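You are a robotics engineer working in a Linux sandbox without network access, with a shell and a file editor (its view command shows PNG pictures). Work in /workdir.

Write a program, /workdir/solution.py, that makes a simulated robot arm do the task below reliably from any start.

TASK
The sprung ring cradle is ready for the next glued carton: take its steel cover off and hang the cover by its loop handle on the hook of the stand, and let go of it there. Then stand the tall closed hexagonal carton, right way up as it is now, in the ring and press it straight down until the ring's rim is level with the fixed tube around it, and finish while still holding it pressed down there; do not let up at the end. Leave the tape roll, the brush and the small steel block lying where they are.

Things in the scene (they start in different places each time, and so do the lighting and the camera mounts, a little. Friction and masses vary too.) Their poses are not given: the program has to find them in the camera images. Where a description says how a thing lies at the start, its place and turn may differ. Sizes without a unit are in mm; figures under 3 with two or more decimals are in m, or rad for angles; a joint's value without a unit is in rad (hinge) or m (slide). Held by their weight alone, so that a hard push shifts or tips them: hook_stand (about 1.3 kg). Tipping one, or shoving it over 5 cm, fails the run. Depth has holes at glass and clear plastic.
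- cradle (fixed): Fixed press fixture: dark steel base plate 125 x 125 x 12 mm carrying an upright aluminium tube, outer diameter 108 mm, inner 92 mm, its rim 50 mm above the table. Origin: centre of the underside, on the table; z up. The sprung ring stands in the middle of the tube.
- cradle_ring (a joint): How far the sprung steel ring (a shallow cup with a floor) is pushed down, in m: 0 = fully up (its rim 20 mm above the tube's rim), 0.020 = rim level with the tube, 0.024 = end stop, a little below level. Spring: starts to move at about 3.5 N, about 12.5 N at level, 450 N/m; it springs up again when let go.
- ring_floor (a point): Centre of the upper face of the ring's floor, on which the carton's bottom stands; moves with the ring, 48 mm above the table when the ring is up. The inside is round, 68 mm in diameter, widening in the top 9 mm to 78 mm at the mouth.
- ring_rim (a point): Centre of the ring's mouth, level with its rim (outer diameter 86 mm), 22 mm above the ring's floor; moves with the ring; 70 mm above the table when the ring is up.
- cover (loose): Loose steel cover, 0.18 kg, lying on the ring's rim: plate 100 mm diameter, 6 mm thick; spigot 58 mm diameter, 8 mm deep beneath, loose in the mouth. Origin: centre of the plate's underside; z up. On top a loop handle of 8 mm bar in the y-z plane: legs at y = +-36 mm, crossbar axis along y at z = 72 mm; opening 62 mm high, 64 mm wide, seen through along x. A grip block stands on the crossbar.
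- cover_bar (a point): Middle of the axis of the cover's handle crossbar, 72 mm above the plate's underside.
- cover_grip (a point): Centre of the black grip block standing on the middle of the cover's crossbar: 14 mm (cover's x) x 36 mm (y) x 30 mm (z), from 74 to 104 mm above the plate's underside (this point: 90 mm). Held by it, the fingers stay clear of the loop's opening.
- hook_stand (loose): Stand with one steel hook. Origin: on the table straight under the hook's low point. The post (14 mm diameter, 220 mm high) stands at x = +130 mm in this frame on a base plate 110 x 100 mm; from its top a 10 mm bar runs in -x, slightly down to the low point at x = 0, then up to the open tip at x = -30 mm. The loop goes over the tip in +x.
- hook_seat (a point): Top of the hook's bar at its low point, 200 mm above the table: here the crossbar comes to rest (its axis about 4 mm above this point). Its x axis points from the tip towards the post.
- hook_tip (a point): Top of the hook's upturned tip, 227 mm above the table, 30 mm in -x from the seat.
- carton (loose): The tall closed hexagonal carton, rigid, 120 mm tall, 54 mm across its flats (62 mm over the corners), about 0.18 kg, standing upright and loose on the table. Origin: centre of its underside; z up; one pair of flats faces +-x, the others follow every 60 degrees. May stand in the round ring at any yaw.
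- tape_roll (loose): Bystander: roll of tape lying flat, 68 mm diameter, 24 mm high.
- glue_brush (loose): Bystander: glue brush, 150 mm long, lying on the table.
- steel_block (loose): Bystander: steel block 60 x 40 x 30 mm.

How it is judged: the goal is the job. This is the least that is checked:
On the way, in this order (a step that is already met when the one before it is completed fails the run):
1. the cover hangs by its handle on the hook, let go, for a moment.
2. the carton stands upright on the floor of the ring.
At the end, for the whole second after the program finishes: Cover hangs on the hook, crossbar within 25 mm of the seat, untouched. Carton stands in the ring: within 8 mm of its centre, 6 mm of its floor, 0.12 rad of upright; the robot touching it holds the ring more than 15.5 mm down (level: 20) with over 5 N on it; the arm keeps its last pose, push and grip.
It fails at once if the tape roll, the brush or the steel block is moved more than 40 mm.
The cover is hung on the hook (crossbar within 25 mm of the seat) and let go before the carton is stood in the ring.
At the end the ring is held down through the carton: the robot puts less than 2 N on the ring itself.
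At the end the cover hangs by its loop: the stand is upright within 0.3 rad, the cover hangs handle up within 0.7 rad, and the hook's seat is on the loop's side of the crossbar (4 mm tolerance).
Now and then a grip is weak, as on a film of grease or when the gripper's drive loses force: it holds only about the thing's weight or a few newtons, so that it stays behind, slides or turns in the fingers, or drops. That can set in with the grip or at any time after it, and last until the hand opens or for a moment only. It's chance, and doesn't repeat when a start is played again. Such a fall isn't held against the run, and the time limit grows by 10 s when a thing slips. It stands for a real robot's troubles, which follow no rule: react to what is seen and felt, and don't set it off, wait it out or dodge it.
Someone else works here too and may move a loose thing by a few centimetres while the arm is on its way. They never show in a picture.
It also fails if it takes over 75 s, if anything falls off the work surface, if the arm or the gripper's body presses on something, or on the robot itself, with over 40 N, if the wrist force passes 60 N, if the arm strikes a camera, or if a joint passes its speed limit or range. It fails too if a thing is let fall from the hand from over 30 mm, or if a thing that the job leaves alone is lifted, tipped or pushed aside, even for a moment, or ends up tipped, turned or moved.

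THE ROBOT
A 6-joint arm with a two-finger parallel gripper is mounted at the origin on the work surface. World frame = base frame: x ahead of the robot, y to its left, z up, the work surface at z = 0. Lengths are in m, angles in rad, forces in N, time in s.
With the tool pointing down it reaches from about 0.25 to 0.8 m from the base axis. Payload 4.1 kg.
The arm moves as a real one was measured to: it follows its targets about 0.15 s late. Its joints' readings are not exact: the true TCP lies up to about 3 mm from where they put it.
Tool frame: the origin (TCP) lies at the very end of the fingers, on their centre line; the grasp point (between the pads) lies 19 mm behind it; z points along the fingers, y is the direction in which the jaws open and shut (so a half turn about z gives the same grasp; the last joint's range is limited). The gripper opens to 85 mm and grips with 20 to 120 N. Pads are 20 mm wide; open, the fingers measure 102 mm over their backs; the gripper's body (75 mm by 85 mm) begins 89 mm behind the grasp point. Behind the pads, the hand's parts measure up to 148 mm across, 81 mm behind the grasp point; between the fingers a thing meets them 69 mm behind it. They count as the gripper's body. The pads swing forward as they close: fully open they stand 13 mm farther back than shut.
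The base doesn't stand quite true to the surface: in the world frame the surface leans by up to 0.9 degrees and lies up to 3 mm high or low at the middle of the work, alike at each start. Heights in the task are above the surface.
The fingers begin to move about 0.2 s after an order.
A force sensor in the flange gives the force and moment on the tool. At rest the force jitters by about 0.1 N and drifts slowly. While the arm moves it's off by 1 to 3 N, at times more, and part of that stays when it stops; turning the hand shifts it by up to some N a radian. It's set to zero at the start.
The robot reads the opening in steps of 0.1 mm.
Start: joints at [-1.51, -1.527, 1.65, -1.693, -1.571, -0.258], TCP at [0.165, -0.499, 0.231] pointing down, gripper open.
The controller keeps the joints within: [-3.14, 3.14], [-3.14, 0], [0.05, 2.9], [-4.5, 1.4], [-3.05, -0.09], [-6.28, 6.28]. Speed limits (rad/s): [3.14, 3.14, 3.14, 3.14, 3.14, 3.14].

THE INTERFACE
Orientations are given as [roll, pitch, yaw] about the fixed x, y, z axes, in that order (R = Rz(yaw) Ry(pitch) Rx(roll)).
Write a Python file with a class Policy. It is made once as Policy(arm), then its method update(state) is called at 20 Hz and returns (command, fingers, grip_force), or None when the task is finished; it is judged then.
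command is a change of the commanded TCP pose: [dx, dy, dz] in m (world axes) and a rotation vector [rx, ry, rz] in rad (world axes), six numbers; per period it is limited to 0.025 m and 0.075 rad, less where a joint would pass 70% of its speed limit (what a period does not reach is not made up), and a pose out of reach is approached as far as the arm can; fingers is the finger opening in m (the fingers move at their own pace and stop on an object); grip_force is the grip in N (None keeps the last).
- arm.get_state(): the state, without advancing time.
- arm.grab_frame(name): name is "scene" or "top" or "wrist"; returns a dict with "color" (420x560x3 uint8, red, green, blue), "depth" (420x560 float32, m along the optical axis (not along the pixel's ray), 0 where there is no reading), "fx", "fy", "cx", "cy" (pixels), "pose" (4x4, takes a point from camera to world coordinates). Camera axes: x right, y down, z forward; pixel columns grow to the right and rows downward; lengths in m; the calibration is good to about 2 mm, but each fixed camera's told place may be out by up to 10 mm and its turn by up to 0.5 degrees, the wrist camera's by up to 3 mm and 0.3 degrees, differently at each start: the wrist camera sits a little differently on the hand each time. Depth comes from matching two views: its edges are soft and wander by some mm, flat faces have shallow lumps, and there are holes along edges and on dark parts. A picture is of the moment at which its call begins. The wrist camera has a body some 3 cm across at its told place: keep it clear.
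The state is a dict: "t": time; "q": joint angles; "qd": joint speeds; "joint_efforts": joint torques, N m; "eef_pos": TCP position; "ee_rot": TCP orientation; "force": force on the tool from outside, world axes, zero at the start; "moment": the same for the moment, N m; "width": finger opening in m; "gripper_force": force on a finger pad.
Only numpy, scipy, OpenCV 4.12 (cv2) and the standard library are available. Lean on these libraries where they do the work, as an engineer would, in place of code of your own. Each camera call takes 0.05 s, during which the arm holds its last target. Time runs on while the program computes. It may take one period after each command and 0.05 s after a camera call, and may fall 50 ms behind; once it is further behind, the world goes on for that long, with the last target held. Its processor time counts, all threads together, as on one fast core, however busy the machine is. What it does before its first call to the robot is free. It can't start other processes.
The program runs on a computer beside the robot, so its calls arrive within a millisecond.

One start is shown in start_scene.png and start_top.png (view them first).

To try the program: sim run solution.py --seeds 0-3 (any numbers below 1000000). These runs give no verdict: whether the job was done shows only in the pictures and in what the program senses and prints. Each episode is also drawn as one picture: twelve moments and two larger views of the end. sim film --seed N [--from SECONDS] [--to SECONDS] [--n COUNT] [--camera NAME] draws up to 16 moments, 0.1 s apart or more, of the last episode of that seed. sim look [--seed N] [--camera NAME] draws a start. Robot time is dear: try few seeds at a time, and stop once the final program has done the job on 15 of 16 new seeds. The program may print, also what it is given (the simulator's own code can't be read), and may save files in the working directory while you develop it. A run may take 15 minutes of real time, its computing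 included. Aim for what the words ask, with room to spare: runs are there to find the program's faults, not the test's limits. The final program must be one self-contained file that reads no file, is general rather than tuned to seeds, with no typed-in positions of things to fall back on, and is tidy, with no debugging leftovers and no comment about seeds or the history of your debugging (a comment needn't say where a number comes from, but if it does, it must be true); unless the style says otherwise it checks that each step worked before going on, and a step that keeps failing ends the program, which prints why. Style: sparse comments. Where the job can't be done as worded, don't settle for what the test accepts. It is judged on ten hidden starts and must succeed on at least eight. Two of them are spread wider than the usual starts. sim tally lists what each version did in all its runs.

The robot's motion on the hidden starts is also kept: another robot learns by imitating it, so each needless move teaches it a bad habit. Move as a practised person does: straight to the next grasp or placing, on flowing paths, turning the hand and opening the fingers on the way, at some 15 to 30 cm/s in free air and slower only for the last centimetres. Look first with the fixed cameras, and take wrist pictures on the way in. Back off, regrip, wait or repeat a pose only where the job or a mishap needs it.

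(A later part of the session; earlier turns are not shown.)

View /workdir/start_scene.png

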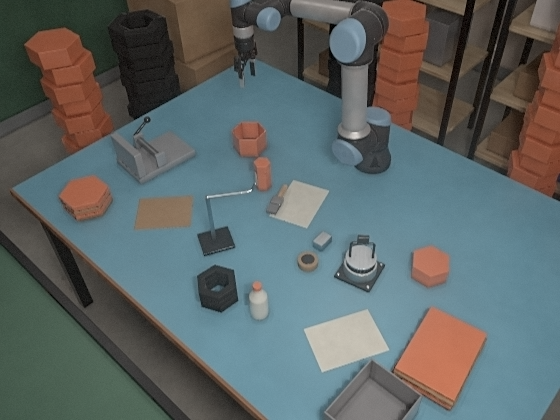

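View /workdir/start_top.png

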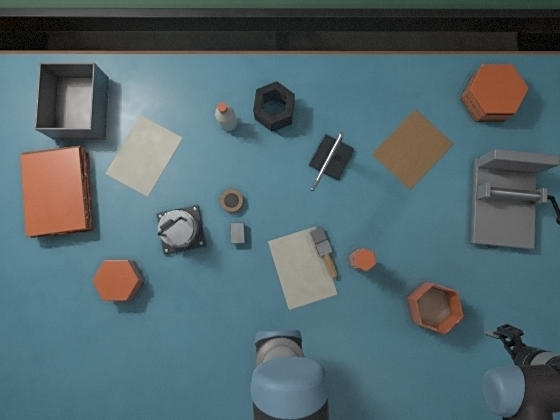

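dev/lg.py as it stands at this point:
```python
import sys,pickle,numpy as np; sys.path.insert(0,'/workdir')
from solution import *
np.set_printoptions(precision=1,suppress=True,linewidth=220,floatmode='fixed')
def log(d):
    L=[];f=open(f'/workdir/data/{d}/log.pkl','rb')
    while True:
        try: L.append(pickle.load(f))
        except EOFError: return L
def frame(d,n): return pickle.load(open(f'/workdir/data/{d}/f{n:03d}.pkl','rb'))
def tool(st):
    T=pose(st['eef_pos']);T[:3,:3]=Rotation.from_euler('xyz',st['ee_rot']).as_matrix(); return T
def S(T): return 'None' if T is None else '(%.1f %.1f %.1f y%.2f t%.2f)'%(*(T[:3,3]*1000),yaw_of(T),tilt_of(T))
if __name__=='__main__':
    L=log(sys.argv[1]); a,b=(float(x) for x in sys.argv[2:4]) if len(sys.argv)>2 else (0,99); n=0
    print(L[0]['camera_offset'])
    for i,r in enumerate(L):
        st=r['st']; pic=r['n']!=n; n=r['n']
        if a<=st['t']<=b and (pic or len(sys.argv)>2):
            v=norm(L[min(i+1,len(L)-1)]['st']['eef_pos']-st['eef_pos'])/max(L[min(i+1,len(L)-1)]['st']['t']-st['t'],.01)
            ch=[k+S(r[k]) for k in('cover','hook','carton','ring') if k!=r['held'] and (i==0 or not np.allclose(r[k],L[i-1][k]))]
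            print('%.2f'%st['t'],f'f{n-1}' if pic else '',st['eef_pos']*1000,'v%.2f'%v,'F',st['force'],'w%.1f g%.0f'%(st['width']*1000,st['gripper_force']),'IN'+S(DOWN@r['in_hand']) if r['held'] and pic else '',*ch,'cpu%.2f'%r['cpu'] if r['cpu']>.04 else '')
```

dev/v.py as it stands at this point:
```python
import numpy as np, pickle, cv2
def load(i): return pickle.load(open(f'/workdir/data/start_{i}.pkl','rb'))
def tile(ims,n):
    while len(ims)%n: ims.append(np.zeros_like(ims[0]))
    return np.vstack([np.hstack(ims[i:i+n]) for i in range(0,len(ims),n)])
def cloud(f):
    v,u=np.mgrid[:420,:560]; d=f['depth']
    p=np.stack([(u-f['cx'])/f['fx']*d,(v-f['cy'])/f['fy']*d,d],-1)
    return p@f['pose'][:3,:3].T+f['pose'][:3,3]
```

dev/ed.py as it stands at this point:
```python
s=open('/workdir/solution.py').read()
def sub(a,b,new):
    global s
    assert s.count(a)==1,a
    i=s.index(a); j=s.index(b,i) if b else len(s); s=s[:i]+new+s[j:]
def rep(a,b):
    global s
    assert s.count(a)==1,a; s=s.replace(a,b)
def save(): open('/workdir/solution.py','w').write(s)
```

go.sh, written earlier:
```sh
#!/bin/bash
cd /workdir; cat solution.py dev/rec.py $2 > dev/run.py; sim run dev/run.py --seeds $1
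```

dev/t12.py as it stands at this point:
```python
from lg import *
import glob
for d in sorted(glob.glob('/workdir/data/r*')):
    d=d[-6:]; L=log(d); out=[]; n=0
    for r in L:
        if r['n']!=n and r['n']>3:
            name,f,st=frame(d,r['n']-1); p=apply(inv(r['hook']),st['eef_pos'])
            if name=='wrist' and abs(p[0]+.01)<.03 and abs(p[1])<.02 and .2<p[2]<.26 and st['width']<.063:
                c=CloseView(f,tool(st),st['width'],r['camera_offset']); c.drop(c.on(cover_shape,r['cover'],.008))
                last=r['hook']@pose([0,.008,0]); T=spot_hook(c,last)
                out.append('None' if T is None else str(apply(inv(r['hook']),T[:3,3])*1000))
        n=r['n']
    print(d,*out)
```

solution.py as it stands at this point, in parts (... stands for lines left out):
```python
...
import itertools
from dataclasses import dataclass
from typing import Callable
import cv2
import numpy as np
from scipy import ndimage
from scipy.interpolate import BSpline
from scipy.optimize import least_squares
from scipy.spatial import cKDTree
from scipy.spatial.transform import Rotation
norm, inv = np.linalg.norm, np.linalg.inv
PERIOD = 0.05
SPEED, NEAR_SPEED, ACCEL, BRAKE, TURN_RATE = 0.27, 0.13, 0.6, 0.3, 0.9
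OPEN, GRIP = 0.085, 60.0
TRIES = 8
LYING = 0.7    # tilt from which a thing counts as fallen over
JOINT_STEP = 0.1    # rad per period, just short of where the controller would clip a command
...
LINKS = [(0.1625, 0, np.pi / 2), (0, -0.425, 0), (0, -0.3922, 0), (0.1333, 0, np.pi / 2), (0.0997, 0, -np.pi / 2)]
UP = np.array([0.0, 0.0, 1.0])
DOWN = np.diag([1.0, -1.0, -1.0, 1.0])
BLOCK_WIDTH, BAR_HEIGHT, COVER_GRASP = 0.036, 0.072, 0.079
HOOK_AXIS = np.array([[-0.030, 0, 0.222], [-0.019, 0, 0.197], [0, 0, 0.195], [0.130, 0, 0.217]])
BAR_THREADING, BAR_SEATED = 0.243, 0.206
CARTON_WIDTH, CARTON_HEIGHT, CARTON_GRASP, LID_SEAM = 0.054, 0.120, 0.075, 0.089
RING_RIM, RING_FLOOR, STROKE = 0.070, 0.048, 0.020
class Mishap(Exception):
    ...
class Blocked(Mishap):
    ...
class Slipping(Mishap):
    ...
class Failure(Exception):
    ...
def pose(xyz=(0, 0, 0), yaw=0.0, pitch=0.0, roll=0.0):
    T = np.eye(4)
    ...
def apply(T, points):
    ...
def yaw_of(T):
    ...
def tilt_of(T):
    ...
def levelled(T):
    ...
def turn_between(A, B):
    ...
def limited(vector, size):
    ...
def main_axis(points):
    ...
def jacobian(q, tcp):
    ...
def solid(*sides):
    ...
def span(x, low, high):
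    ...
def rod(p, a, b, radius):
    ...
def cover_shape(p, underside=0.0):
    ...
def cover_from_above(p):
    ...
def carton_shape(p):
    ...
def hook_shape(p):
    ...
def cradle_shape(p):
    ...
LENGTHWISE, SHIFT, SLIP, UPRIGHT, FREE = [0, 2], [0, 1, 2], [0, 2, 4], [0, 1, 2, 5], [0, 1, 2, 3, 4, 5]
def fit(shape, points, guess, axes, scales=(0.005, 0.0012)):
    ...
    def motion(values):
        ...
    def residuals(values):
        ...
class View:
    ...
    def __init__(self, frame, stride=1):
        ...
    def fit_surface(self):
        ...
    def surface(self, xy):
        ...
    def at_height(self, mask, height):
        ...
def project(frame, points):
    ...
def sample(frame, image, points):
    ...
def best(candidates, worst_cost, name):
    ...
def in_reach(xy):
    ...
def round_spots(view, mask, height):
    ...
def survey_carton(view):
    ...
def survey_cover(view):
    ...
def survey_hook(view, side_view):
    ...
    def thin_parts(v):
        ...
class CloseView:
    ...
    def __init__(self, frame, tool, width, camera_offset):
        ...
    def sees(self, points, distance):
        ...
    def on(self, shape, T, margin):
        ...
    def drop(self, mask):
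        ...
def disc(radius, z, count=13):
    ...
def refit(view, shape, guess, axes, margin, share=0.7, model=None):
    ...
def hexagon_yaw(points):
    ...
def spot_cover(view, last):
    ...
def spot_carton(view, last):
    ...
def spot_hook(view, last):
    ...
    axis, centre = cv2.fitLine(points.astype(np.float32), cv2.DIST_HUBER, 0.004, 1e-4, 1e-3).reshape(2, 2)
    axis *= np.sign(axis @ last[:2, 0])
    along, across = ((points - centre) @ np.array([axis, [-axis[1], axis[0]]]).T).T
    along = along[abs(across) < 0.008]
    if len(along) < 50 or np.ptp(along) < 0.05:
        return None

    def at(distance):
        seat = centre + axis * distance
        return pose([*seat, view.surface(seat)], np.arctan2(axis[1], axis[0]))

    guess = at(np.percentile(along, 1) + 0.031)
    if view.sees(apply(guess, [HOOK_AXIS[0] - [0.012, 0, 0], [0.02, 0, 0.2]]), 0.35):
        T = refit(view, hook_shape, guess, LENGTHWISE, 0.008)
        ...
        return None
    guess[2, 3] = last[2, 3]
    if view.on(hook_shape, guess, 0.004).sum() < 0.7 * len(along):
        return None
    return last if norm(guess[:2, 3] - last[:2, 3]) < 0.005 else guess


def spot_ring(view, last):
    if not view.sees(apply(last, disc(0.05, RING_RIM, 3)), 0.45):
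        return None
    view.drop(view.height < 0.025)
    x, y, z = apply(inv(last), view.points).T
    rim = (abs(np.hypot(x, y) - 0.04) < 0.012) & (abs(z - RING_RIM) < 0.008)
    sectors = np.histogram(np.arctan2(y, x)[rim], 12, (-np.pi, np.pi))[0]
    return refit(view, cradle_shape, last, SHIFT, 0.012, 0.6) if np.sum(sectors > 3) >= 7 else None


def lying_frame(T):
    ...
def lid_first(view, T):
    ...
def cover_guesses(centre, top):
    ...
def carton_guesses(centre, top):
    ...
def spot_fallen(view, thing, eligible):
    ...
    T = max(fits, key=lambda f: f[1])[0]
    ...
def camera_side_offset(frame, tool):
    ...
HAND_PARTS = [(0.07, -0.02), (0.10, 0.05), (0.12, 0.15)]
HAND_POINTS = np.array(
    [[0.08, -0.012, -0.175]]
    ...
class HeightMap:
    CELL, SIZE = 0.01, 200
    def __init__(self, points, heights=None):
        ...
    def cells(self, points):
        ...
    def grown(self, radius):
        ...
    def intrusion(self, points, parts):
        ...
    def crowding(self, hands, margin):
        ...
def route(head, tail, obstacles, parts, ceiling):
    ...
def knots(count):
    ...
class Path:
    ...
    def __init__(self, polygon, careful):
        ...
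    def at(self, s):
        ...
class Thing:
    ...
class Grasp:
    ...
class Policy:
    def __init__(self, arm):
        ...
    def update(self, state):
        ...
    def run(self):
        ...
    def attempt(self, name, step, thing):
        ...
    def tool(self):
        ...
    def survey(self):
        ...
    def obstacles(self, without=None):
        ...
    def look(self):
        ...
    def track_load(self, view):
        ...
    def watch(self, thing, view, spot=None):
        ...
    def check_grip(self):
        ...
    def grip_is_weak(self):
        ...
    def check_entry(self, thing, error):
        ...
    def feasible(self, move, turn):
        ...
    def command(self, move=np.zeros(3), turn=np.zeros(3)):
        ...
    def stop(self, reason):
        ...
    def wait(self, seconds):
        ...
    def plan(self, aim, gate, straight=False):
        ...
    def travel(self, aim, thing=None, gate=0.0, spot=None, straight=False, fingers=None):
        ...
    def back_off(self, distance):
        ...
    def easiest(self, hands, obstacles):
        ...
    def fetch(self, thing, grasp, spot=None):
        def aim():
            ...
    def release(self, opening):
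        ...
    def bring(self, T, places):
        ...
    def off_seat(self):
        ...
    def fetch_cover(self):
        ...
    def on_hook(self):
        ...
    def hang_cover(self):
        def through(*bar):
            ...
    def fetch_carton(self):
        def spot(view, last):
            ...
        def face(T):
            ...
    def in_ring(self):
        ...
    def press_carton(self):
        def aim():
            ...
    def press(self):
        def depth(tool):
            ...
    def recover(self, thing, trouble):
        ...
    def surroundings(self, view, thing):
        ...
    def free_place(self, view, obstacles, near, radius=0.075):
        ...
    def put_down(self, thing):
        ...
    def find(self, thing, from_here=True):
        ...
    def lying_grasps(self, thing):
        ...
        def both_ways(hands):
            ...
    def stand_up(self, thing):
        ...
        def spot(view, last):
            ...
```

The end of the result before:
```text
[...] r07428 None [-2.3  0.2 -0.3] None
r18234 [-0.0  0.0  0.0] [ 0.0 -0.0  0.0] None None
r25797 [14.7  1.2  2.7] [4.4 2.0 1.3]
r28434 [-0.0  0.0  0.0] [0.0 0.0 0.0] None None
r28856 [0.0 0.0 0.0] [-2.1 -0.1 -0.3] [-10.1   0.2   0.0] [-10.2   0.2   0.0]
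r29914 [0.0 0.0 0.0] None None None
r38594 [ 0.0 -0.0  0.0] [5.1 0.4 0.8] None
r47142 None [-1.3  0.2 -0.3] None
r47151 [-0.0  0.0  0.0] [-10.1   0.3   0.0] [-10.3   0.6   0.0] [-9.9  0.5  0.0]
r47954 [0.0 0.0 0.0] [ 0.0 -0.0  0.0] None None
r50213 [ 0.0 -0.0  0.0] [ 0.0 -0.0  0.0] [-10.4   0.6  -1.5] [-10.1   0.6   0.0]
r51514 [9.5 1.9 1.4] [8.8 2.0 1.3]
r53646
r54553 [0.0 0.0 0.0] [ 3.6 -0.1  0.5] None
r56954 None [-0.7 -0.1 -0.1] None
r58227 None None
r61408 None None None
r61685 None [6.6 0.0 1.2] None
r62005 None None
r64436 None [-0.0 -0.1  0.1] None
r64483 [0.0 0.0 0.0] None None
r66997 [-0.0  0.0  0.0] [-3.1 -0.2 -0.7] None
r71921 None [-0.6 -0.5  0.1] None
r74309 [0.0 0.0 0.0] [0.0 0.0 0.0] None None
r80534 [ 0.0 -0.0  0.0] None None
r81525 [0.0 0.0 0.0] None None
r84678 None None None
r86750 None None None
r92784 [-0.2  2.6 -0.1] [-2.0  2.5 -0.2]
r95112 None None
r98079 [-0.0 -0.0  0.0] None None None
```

```bash
cd /workdir/dev; cat > t13.py <<'E'
from lg import *
from v import tile
ims=[]
for d in ('r47151','r50213','r98079','r61408'):
    L=log(d); n=0; k=0
    for r in L:
        if r['n']!=n and r['n']>3:
            name,f,st=frame(d,r['n']-1); p=apply(inv(r['hook']),st['eef_pos'])
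            if name=='wrist' and abs(p[0]+.01)<.03 and abs(p[1])<.02 and .2<p[2]<.24 and st['width']<.063 and k<3:
                k+=1; c=CloseView(f,tool(st),st['width'],r['camera_offset']); Q=apply(inv(r['hook']),c.points)*1000
                im=np.zeros((400,660,3),'u1'); px=lambda a,b,o:((a*3+160).astype(int),(o-b*3).astype(int))
                m=(abs(Q[:,1])<25)&(Q[:,2]>170); u,v=px(Q[m,0],Q[m,2],780); j=(u>=0)&(u<660)&(v>=0)&(v<400); im[v[j],u[j]]=255
                u,v=px(HOOK_AXIS[:,0]*1000,HOOK_AXIS[:,2]*1000+5,780); cv2.polylines(im,[np.c_[u,v]],False,(0,0,255))
                im[220:400,400:640]=cv2.resize(f['color'][...,::-1],(240,180)); ims.append(im)
                print(d,p*1000,np.round(project(f,apply(r['hook'],[.145,0,.222]))))
        n=r['n']
    while len(ims)%3: ims.append(ims[0]*0)
cv2.imwrite('/workdir/pics/d.png',tile(ims,3))
E
python3 t13.py
```

View /workdir/pics/d.png

```text
r47151 [ -5.7   0.2 236.1] [305.0 -16.0   0.0]
r47151 [  0.7  -0.0 217.9] [308.0 -15.0   0.0]
r47151 [  1.1   0.0 213.6] [309.0 -17.0   0.0]
r50213 [ -5.8   0.1 231.4] [305.0 -18.0   0.0]
r50213 [ -0.5   0.0 213.9] [308.0 -20.0   0.0]
r98079 [ -0.2  -0.1 218.4] [307.0 -15.0   0.0]
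r98079 [  0.0  -0.0 213.4] [308.0 -18.0   0.0]
r61408 [ -0.3   0.1 218.6] [308.0 -16.0   0.0]
r61408 [ -0.1   0.0 213.7] [308.0 -19.0   0.0]
```

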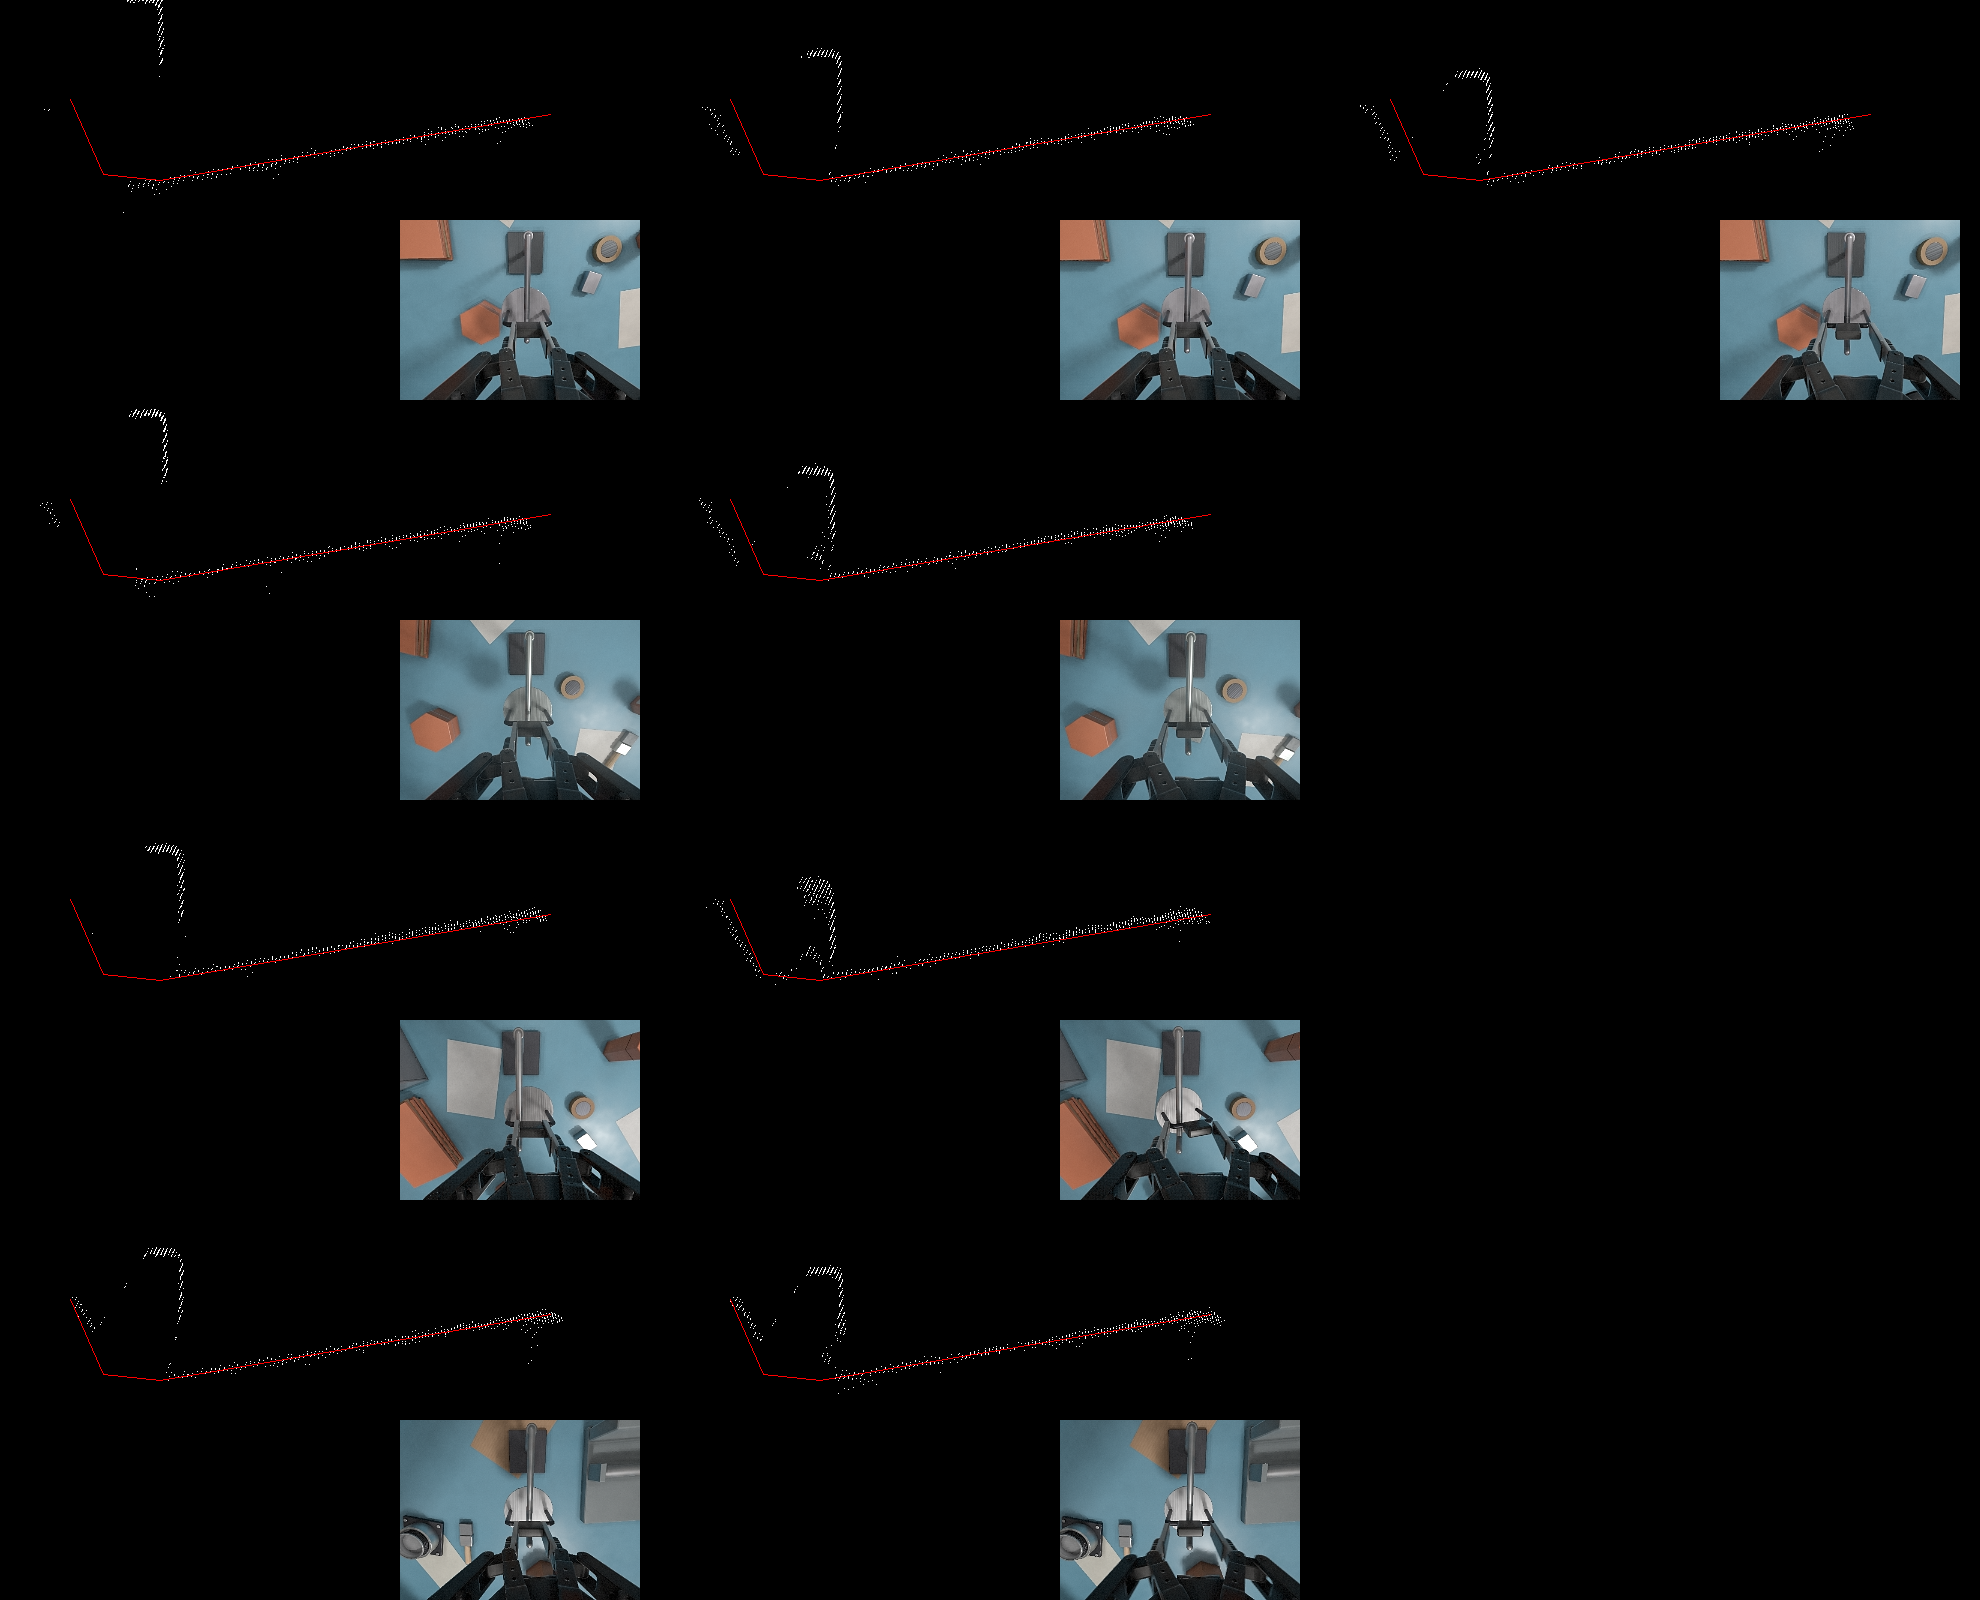

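```bash
cd /workdir/dev; python3 - <<'E'
from ed import *
sub('''
    def at(distance):''','def spot_ring','''    yaw = np.arctan2(axis[1], axis[0])
    seat = centre + axis * (np.percentile(along, 1) + 0.031)
    guess = pose([*seat, view.surface(seat)], yaw)
    ahead, aside, below = apply(inv(view.tool) @ guess, HOOK_AXIS[0])
    if ahead > 0.025 or abs(aside) > 0.06:
        if not view.sees(apply(guess, [HOOK_AXIS[0] - [0.012, 0, 0], [0.02, 0, 0.2]]), 0.35):
            return None
        T = refit(view, hook_shape, guess, LENGTHWISE, 0.008)
        return T if T is not None and view.on(lambda p: norm(p - HOOK_AXIS[0], axis=1), T, 0.012).sum() >= 5 else None
    if below > 0.06:
        return None
    # The hand may hide the tip. The bar's line and slope still show a move, though less exactly.
    seat = centre + axis * ((last[:2, 3] - centre) @ axis)
    T = refit(view, hook_shape, pose([*seat, last[2, 3]], yaw), [0], 0.012)
    if T is None:
        return None
    moved = apply(inv(last), T[:3, 3])
    return T if abs(moved[0]) > 0.008 or abs(moved[1]) > 0.003 else last


''')
save()
E
cat > t12.py <<'E'
from lg import *
import glob
for d in sorted(glob.glob('/workdir/data/r*')):
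    d=d[-6:]; L=log(d); out=[]; n=0; H=None; ref=None
    for r in L:
        if r['n']!=n and r['n']>3:
            name,f,st=frame(d,r['n']-1); p=apply(inv(r['hook']),st['eef_pos'])
            if name=='wrist' and -.12<p[0]<.02 and abs(p[1])<.1 and .2<p[2]<.27 and st['width']<.063:
                c=CloseView(f,tool(st),st['width'],r['camera_offset']); c.drop(c.on(cover_shape,r['cover'],.008))
                last=r['hook'] if H is None else H
                near=p[0]>-.005
                if near: last=last@pose([0.02,.008,0])
                T=spot_hook(c,last)
                if T is not None and not near: H=T
                if H is not None and ref is None: ref=H
                out.append('%.0f:'%(p[0]*1000)+('None' if T is None or ref is None else '(%.0f,%.0f)'%tuple(apply(inv(ref),T[:3,3])[:2]*1000)))
        n=r['n']
    print(d,*out)
E
python3 t12.py
```

```text
r01919 -113:(0,0) -99:(1,1) -78:(2,1) -51:(2,1) -25:(2,1) -2:(3,1) 0:(1,0)
r03137 -82:(0,-0) -80:(-1,-30) -62:(1,-31) -41:(1,-31) -10:(1,-31) -0:(-0,-31) 0:(-1,-31)
r03367 -64:(0,0) -84:(0,1) -67:(1,2) -21:(1,2) -1:(1,2) 0:(1,2) -104:None
r07428 -80:(0,-0) -88:(-0,-1) -65:(-0,-1) -21:(-0,-1) -2:(-1,-2) -1:(-1,-2)
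r18234 -109:(0,0) -99:(0,-0) -73:(-1,-0) -46:(-1,-0) -30:(-1,-0) -4:(-2,-1) 1:(-1,-1) 0:(-0,-0)
r25797 -73:(-0,0) -77:(0,-1) -88:(0,-1) -90:(-0,-1) -59:(0,-1) -14:(0,-1) 2:(-1,-2)
r28434 -92:(0,0) -73:(-0,-1) -32:(-0,-1) -5:(-0,-1) 0:(-0,-1) -0:(0,-1)
r28856 -98:(-0,0) -89:(-0,-1) -70:(1,-1) -44:(1,-1) -28:(1,-1) -5:(1,-1) 0:(1,-1) 1:(1,-1)
r29914 -55:(-0,0) -96:(-0,1) -97:(-0,1) -86:(1,1) -61:(-0,1) -35:(-0,1) -5:(-0,1) 1:(-1,1) 1:(-1,1)
r38594 -92:(0,0) -76:(1,1) -27:(1,1) -2:(2,1) 1:(1,1)
r47142 -105:(0,-0) -91:(1,0) -68:(1,1) -42:(1,1) -17:(1,1) -1:(-0,1) -0:(-0,0)
r47151 -114:(0,0) -95:(1,1) -71:(1,1) -45:(1,1) -29:(1,1) -6:(1,1) 1:(2,1) 1:(2,1)
r47954 -48:(0,0) -104:(-0,-0) -100:(0,-1) -93:(1,-2) -72:(0,-3) -47:(0,-3) -31:(0,-3) -1:(0,-2) 2:(0,-2) 1:(0,-2)
r50213 -112:(0,0) -102:(1,1) -89:(2,2) -83:(18,-9) -57:(18,-9) -39:(18,-9) -27:(18,-9) -6:(18,-9) -1:(18,-9)
r51514 -73:(0,-0) -80:(-1,-2) -64:(-1,-2) -19:(-1,-2) 1:(-2,-2)
r53646 -87:(0,0)
r54553 -59:(0,0) -81:(-1,2) -76:(-0,2) -30:(-0,2) -3:(0,2) 0:(-0,2)
r56954 -91:(0,0) -94:(1,2) -62:(2,2) -17:(2,2) -1:(2,2) -0:(2,2)
r58227 -103:(0,0) -84:(1,1) -45:(1,1) -7:(1,1) 2:(2,1)
r61408 -107:(0,0) -89:(-1,-0) -66:(0,-1) -40:(0,-1) -7:(0,-1) -0:(1,-1) -0:(1,-1)
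r61685 -30:(0,0) -44:(-1,3) -61:(-1,4) -62:(-1,5) -43:(-1,5) -19:(-1,5) 0:(-0,4) 1:(-1,5)
r62005 -54:(-0,0) -74:(-1,1) -48:(-1,1) -9:(-1,1) 2:(-2,1)
r64436 -88:(0,0) -90:(1,1) -48:(1,1) -14:(1,1) -1:(1,1) 0:(1,1)
r64483 -76:(0,0) -77:(1,-1) -32:(1,-1) -3:(1,-1) 0:(1,-1)
r66997 -88:(0,0) -67:(0,-1) -24:(0,-1) -1:(1,-1) 1:(0,-1)
r71921 -56:(-0,0) -73:(0,-1) -82:(0,-0) -69:(0,-1) -45:(0,-1) -21:(0,-1) -3:(0,-1) -2:(0,-1)
r74309 -104:(-0,-0) -98:(1,-2) -70:(1,-2) -30:(1,-2) -5:(2,-3) 0:(2,-2) 0:(1,-3)
r80534 -94:(0,-0) -92:(1,1) -80:(1,2) -57:(1,2) -31:(1,2) -4:(1,1) 0:(1,2)
r81525 -25:(-0,0) -71:(-0,1) -84:(-0,1) -105:(-0,2) -82:(-0,2) -57:(-0,2) -31:(-0,2) -3:(2,1) 1:(-1,2)
r84678 -84:(0,0) -51:(0,0) -13:(0,0) -1:(2,0) -1:(1,0)
r86750 -102:(0,0) -94:(0,-0) -56:(-0,-1) -14:(-0,-1) -1:(-2,-1) -0:(-2,-1)
r92784 -87:(0,-0) -76:(0,1) -29:(0,1) -1:(-1,0)
r95112 -76:(0,0) -81:(0,0) -42:(0,0) -5:(0,0) 3:(-1,1) -101:(-45,11) -103:None
r98079 -73:(0,0) -85:(-1,1) -84:(1,1) -65:(-0,1) -39:(-0,1) -7:(-0,1) -0:(-7,18) 0:(-8,18)
```

```bash
cd /workdir; cat > dev/offc.py <<'E'

_rel = Policy.release
def release(s, opening):
    if s.held is s.cover and not getattr(s, "did", 0):
        s.did = 1; print("off-centre release")
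        for _ in range(6): yield s.command(s.hook.pose[:3, 1] * 0.003)
        s.cover.pose = s.target @ s.in_hand
    yield from _rel(s, opening)
Policy.release = release
E
cat > dev/hookdrop.py <<'E'

def override(s, st, r):
    if s.held is s.cover and not hasattr(s, "t0") and norm(apply(inv(s.hook.pose), st["eef_pos"])[:2]) < 0.045:
        s.t0 = st["t"]; print("inject", round(s.t0, 2))
    if hasattr(s, "t0") and st["t"] - s.t0 < 0.22: return r[0], st["width"] + 0.006, r[2]
    return r
E
cat > dev/ends.py <<'E'
import cv2,sys,glob,os,numpy as np
from v import tile
ims=[]
for s in sys.argv[1:]:
    im=cv2.imread(max(glob.glob(f'/workdir/pics/film_*_{s}.png'),key=os.path.getmtime))[675:]
    im=np.hstack([im[100:380,190:440],im[60:340,620:1180]]); cv2.putText(im,s,(5,20),0,.7,(0,255,255),2); ims.append(im)
cv2.imwrite('/workdir/pics/d.png',tile(ims,2))
E
dev/go.sh 34,35 dev/offc.py | grep -v drawn; dev/go.sh 36,37 dev/hookdrop.py | grep -v drawn; python3 dev/ends.py 34 35 36 37
```

View /workdir/pics/d.png

```text
seed 34: ran (24.05 s, 0.2 s of it while the program computed)
  peaks (forces smoothed over 0.04 s; joint_speed as a share of its limit): {'wrist_N': 11.14, 'joint_speed': 0.42}
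  printed:
    dir /workdir/data/r11695
    off-centre release
    8.0 s, hanging the cover: the cover does not hang in the middle of the seat
    13.6 s, hanging the cover: the cover does not hang in the middle of the seat
seed 35: ran (22.86 s, 0.21 s of it while the program computed)
  peaks (forces smoothed over 0.04 s; joint_speed as a share of its limit): {'wrist_N': 11.43, 'joint_speed': 0.34}; upsets: ['hook_stand was moved 22 mm at 2.4 s']
  printed:
    dir /workdir/data/r78751
    off-centre release
    6.9 s, hanging the cover: the cover does not hang in the middle of the seat
2 run
seed 36: ran (22.0 s, 0.4 s of it while the program computed)
  peaks (forces smoothed over 0.04 s; joint_speed as a share of its limit): {'wrist_N': 10.51, 'joint_speed': 0.36}
  printed:
    dir /workdir/data/r19800
    inject 8.27
    8.7 s, hanging the cover: the hand ran into something
    9.6 s, hanging the cover: the cover slipped out of the fingers
seed 37: ran (18.87 s, 0.07 s of it while the program computed)
  peaks (forces smoothed over 0.04 s; joint_speed as a share of its limit): {'wrist_N': 24.76, 'joint_speed': 0.3}
  printed:
    dir /workdir/data/r61363
    inject 7.32
2 run
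```

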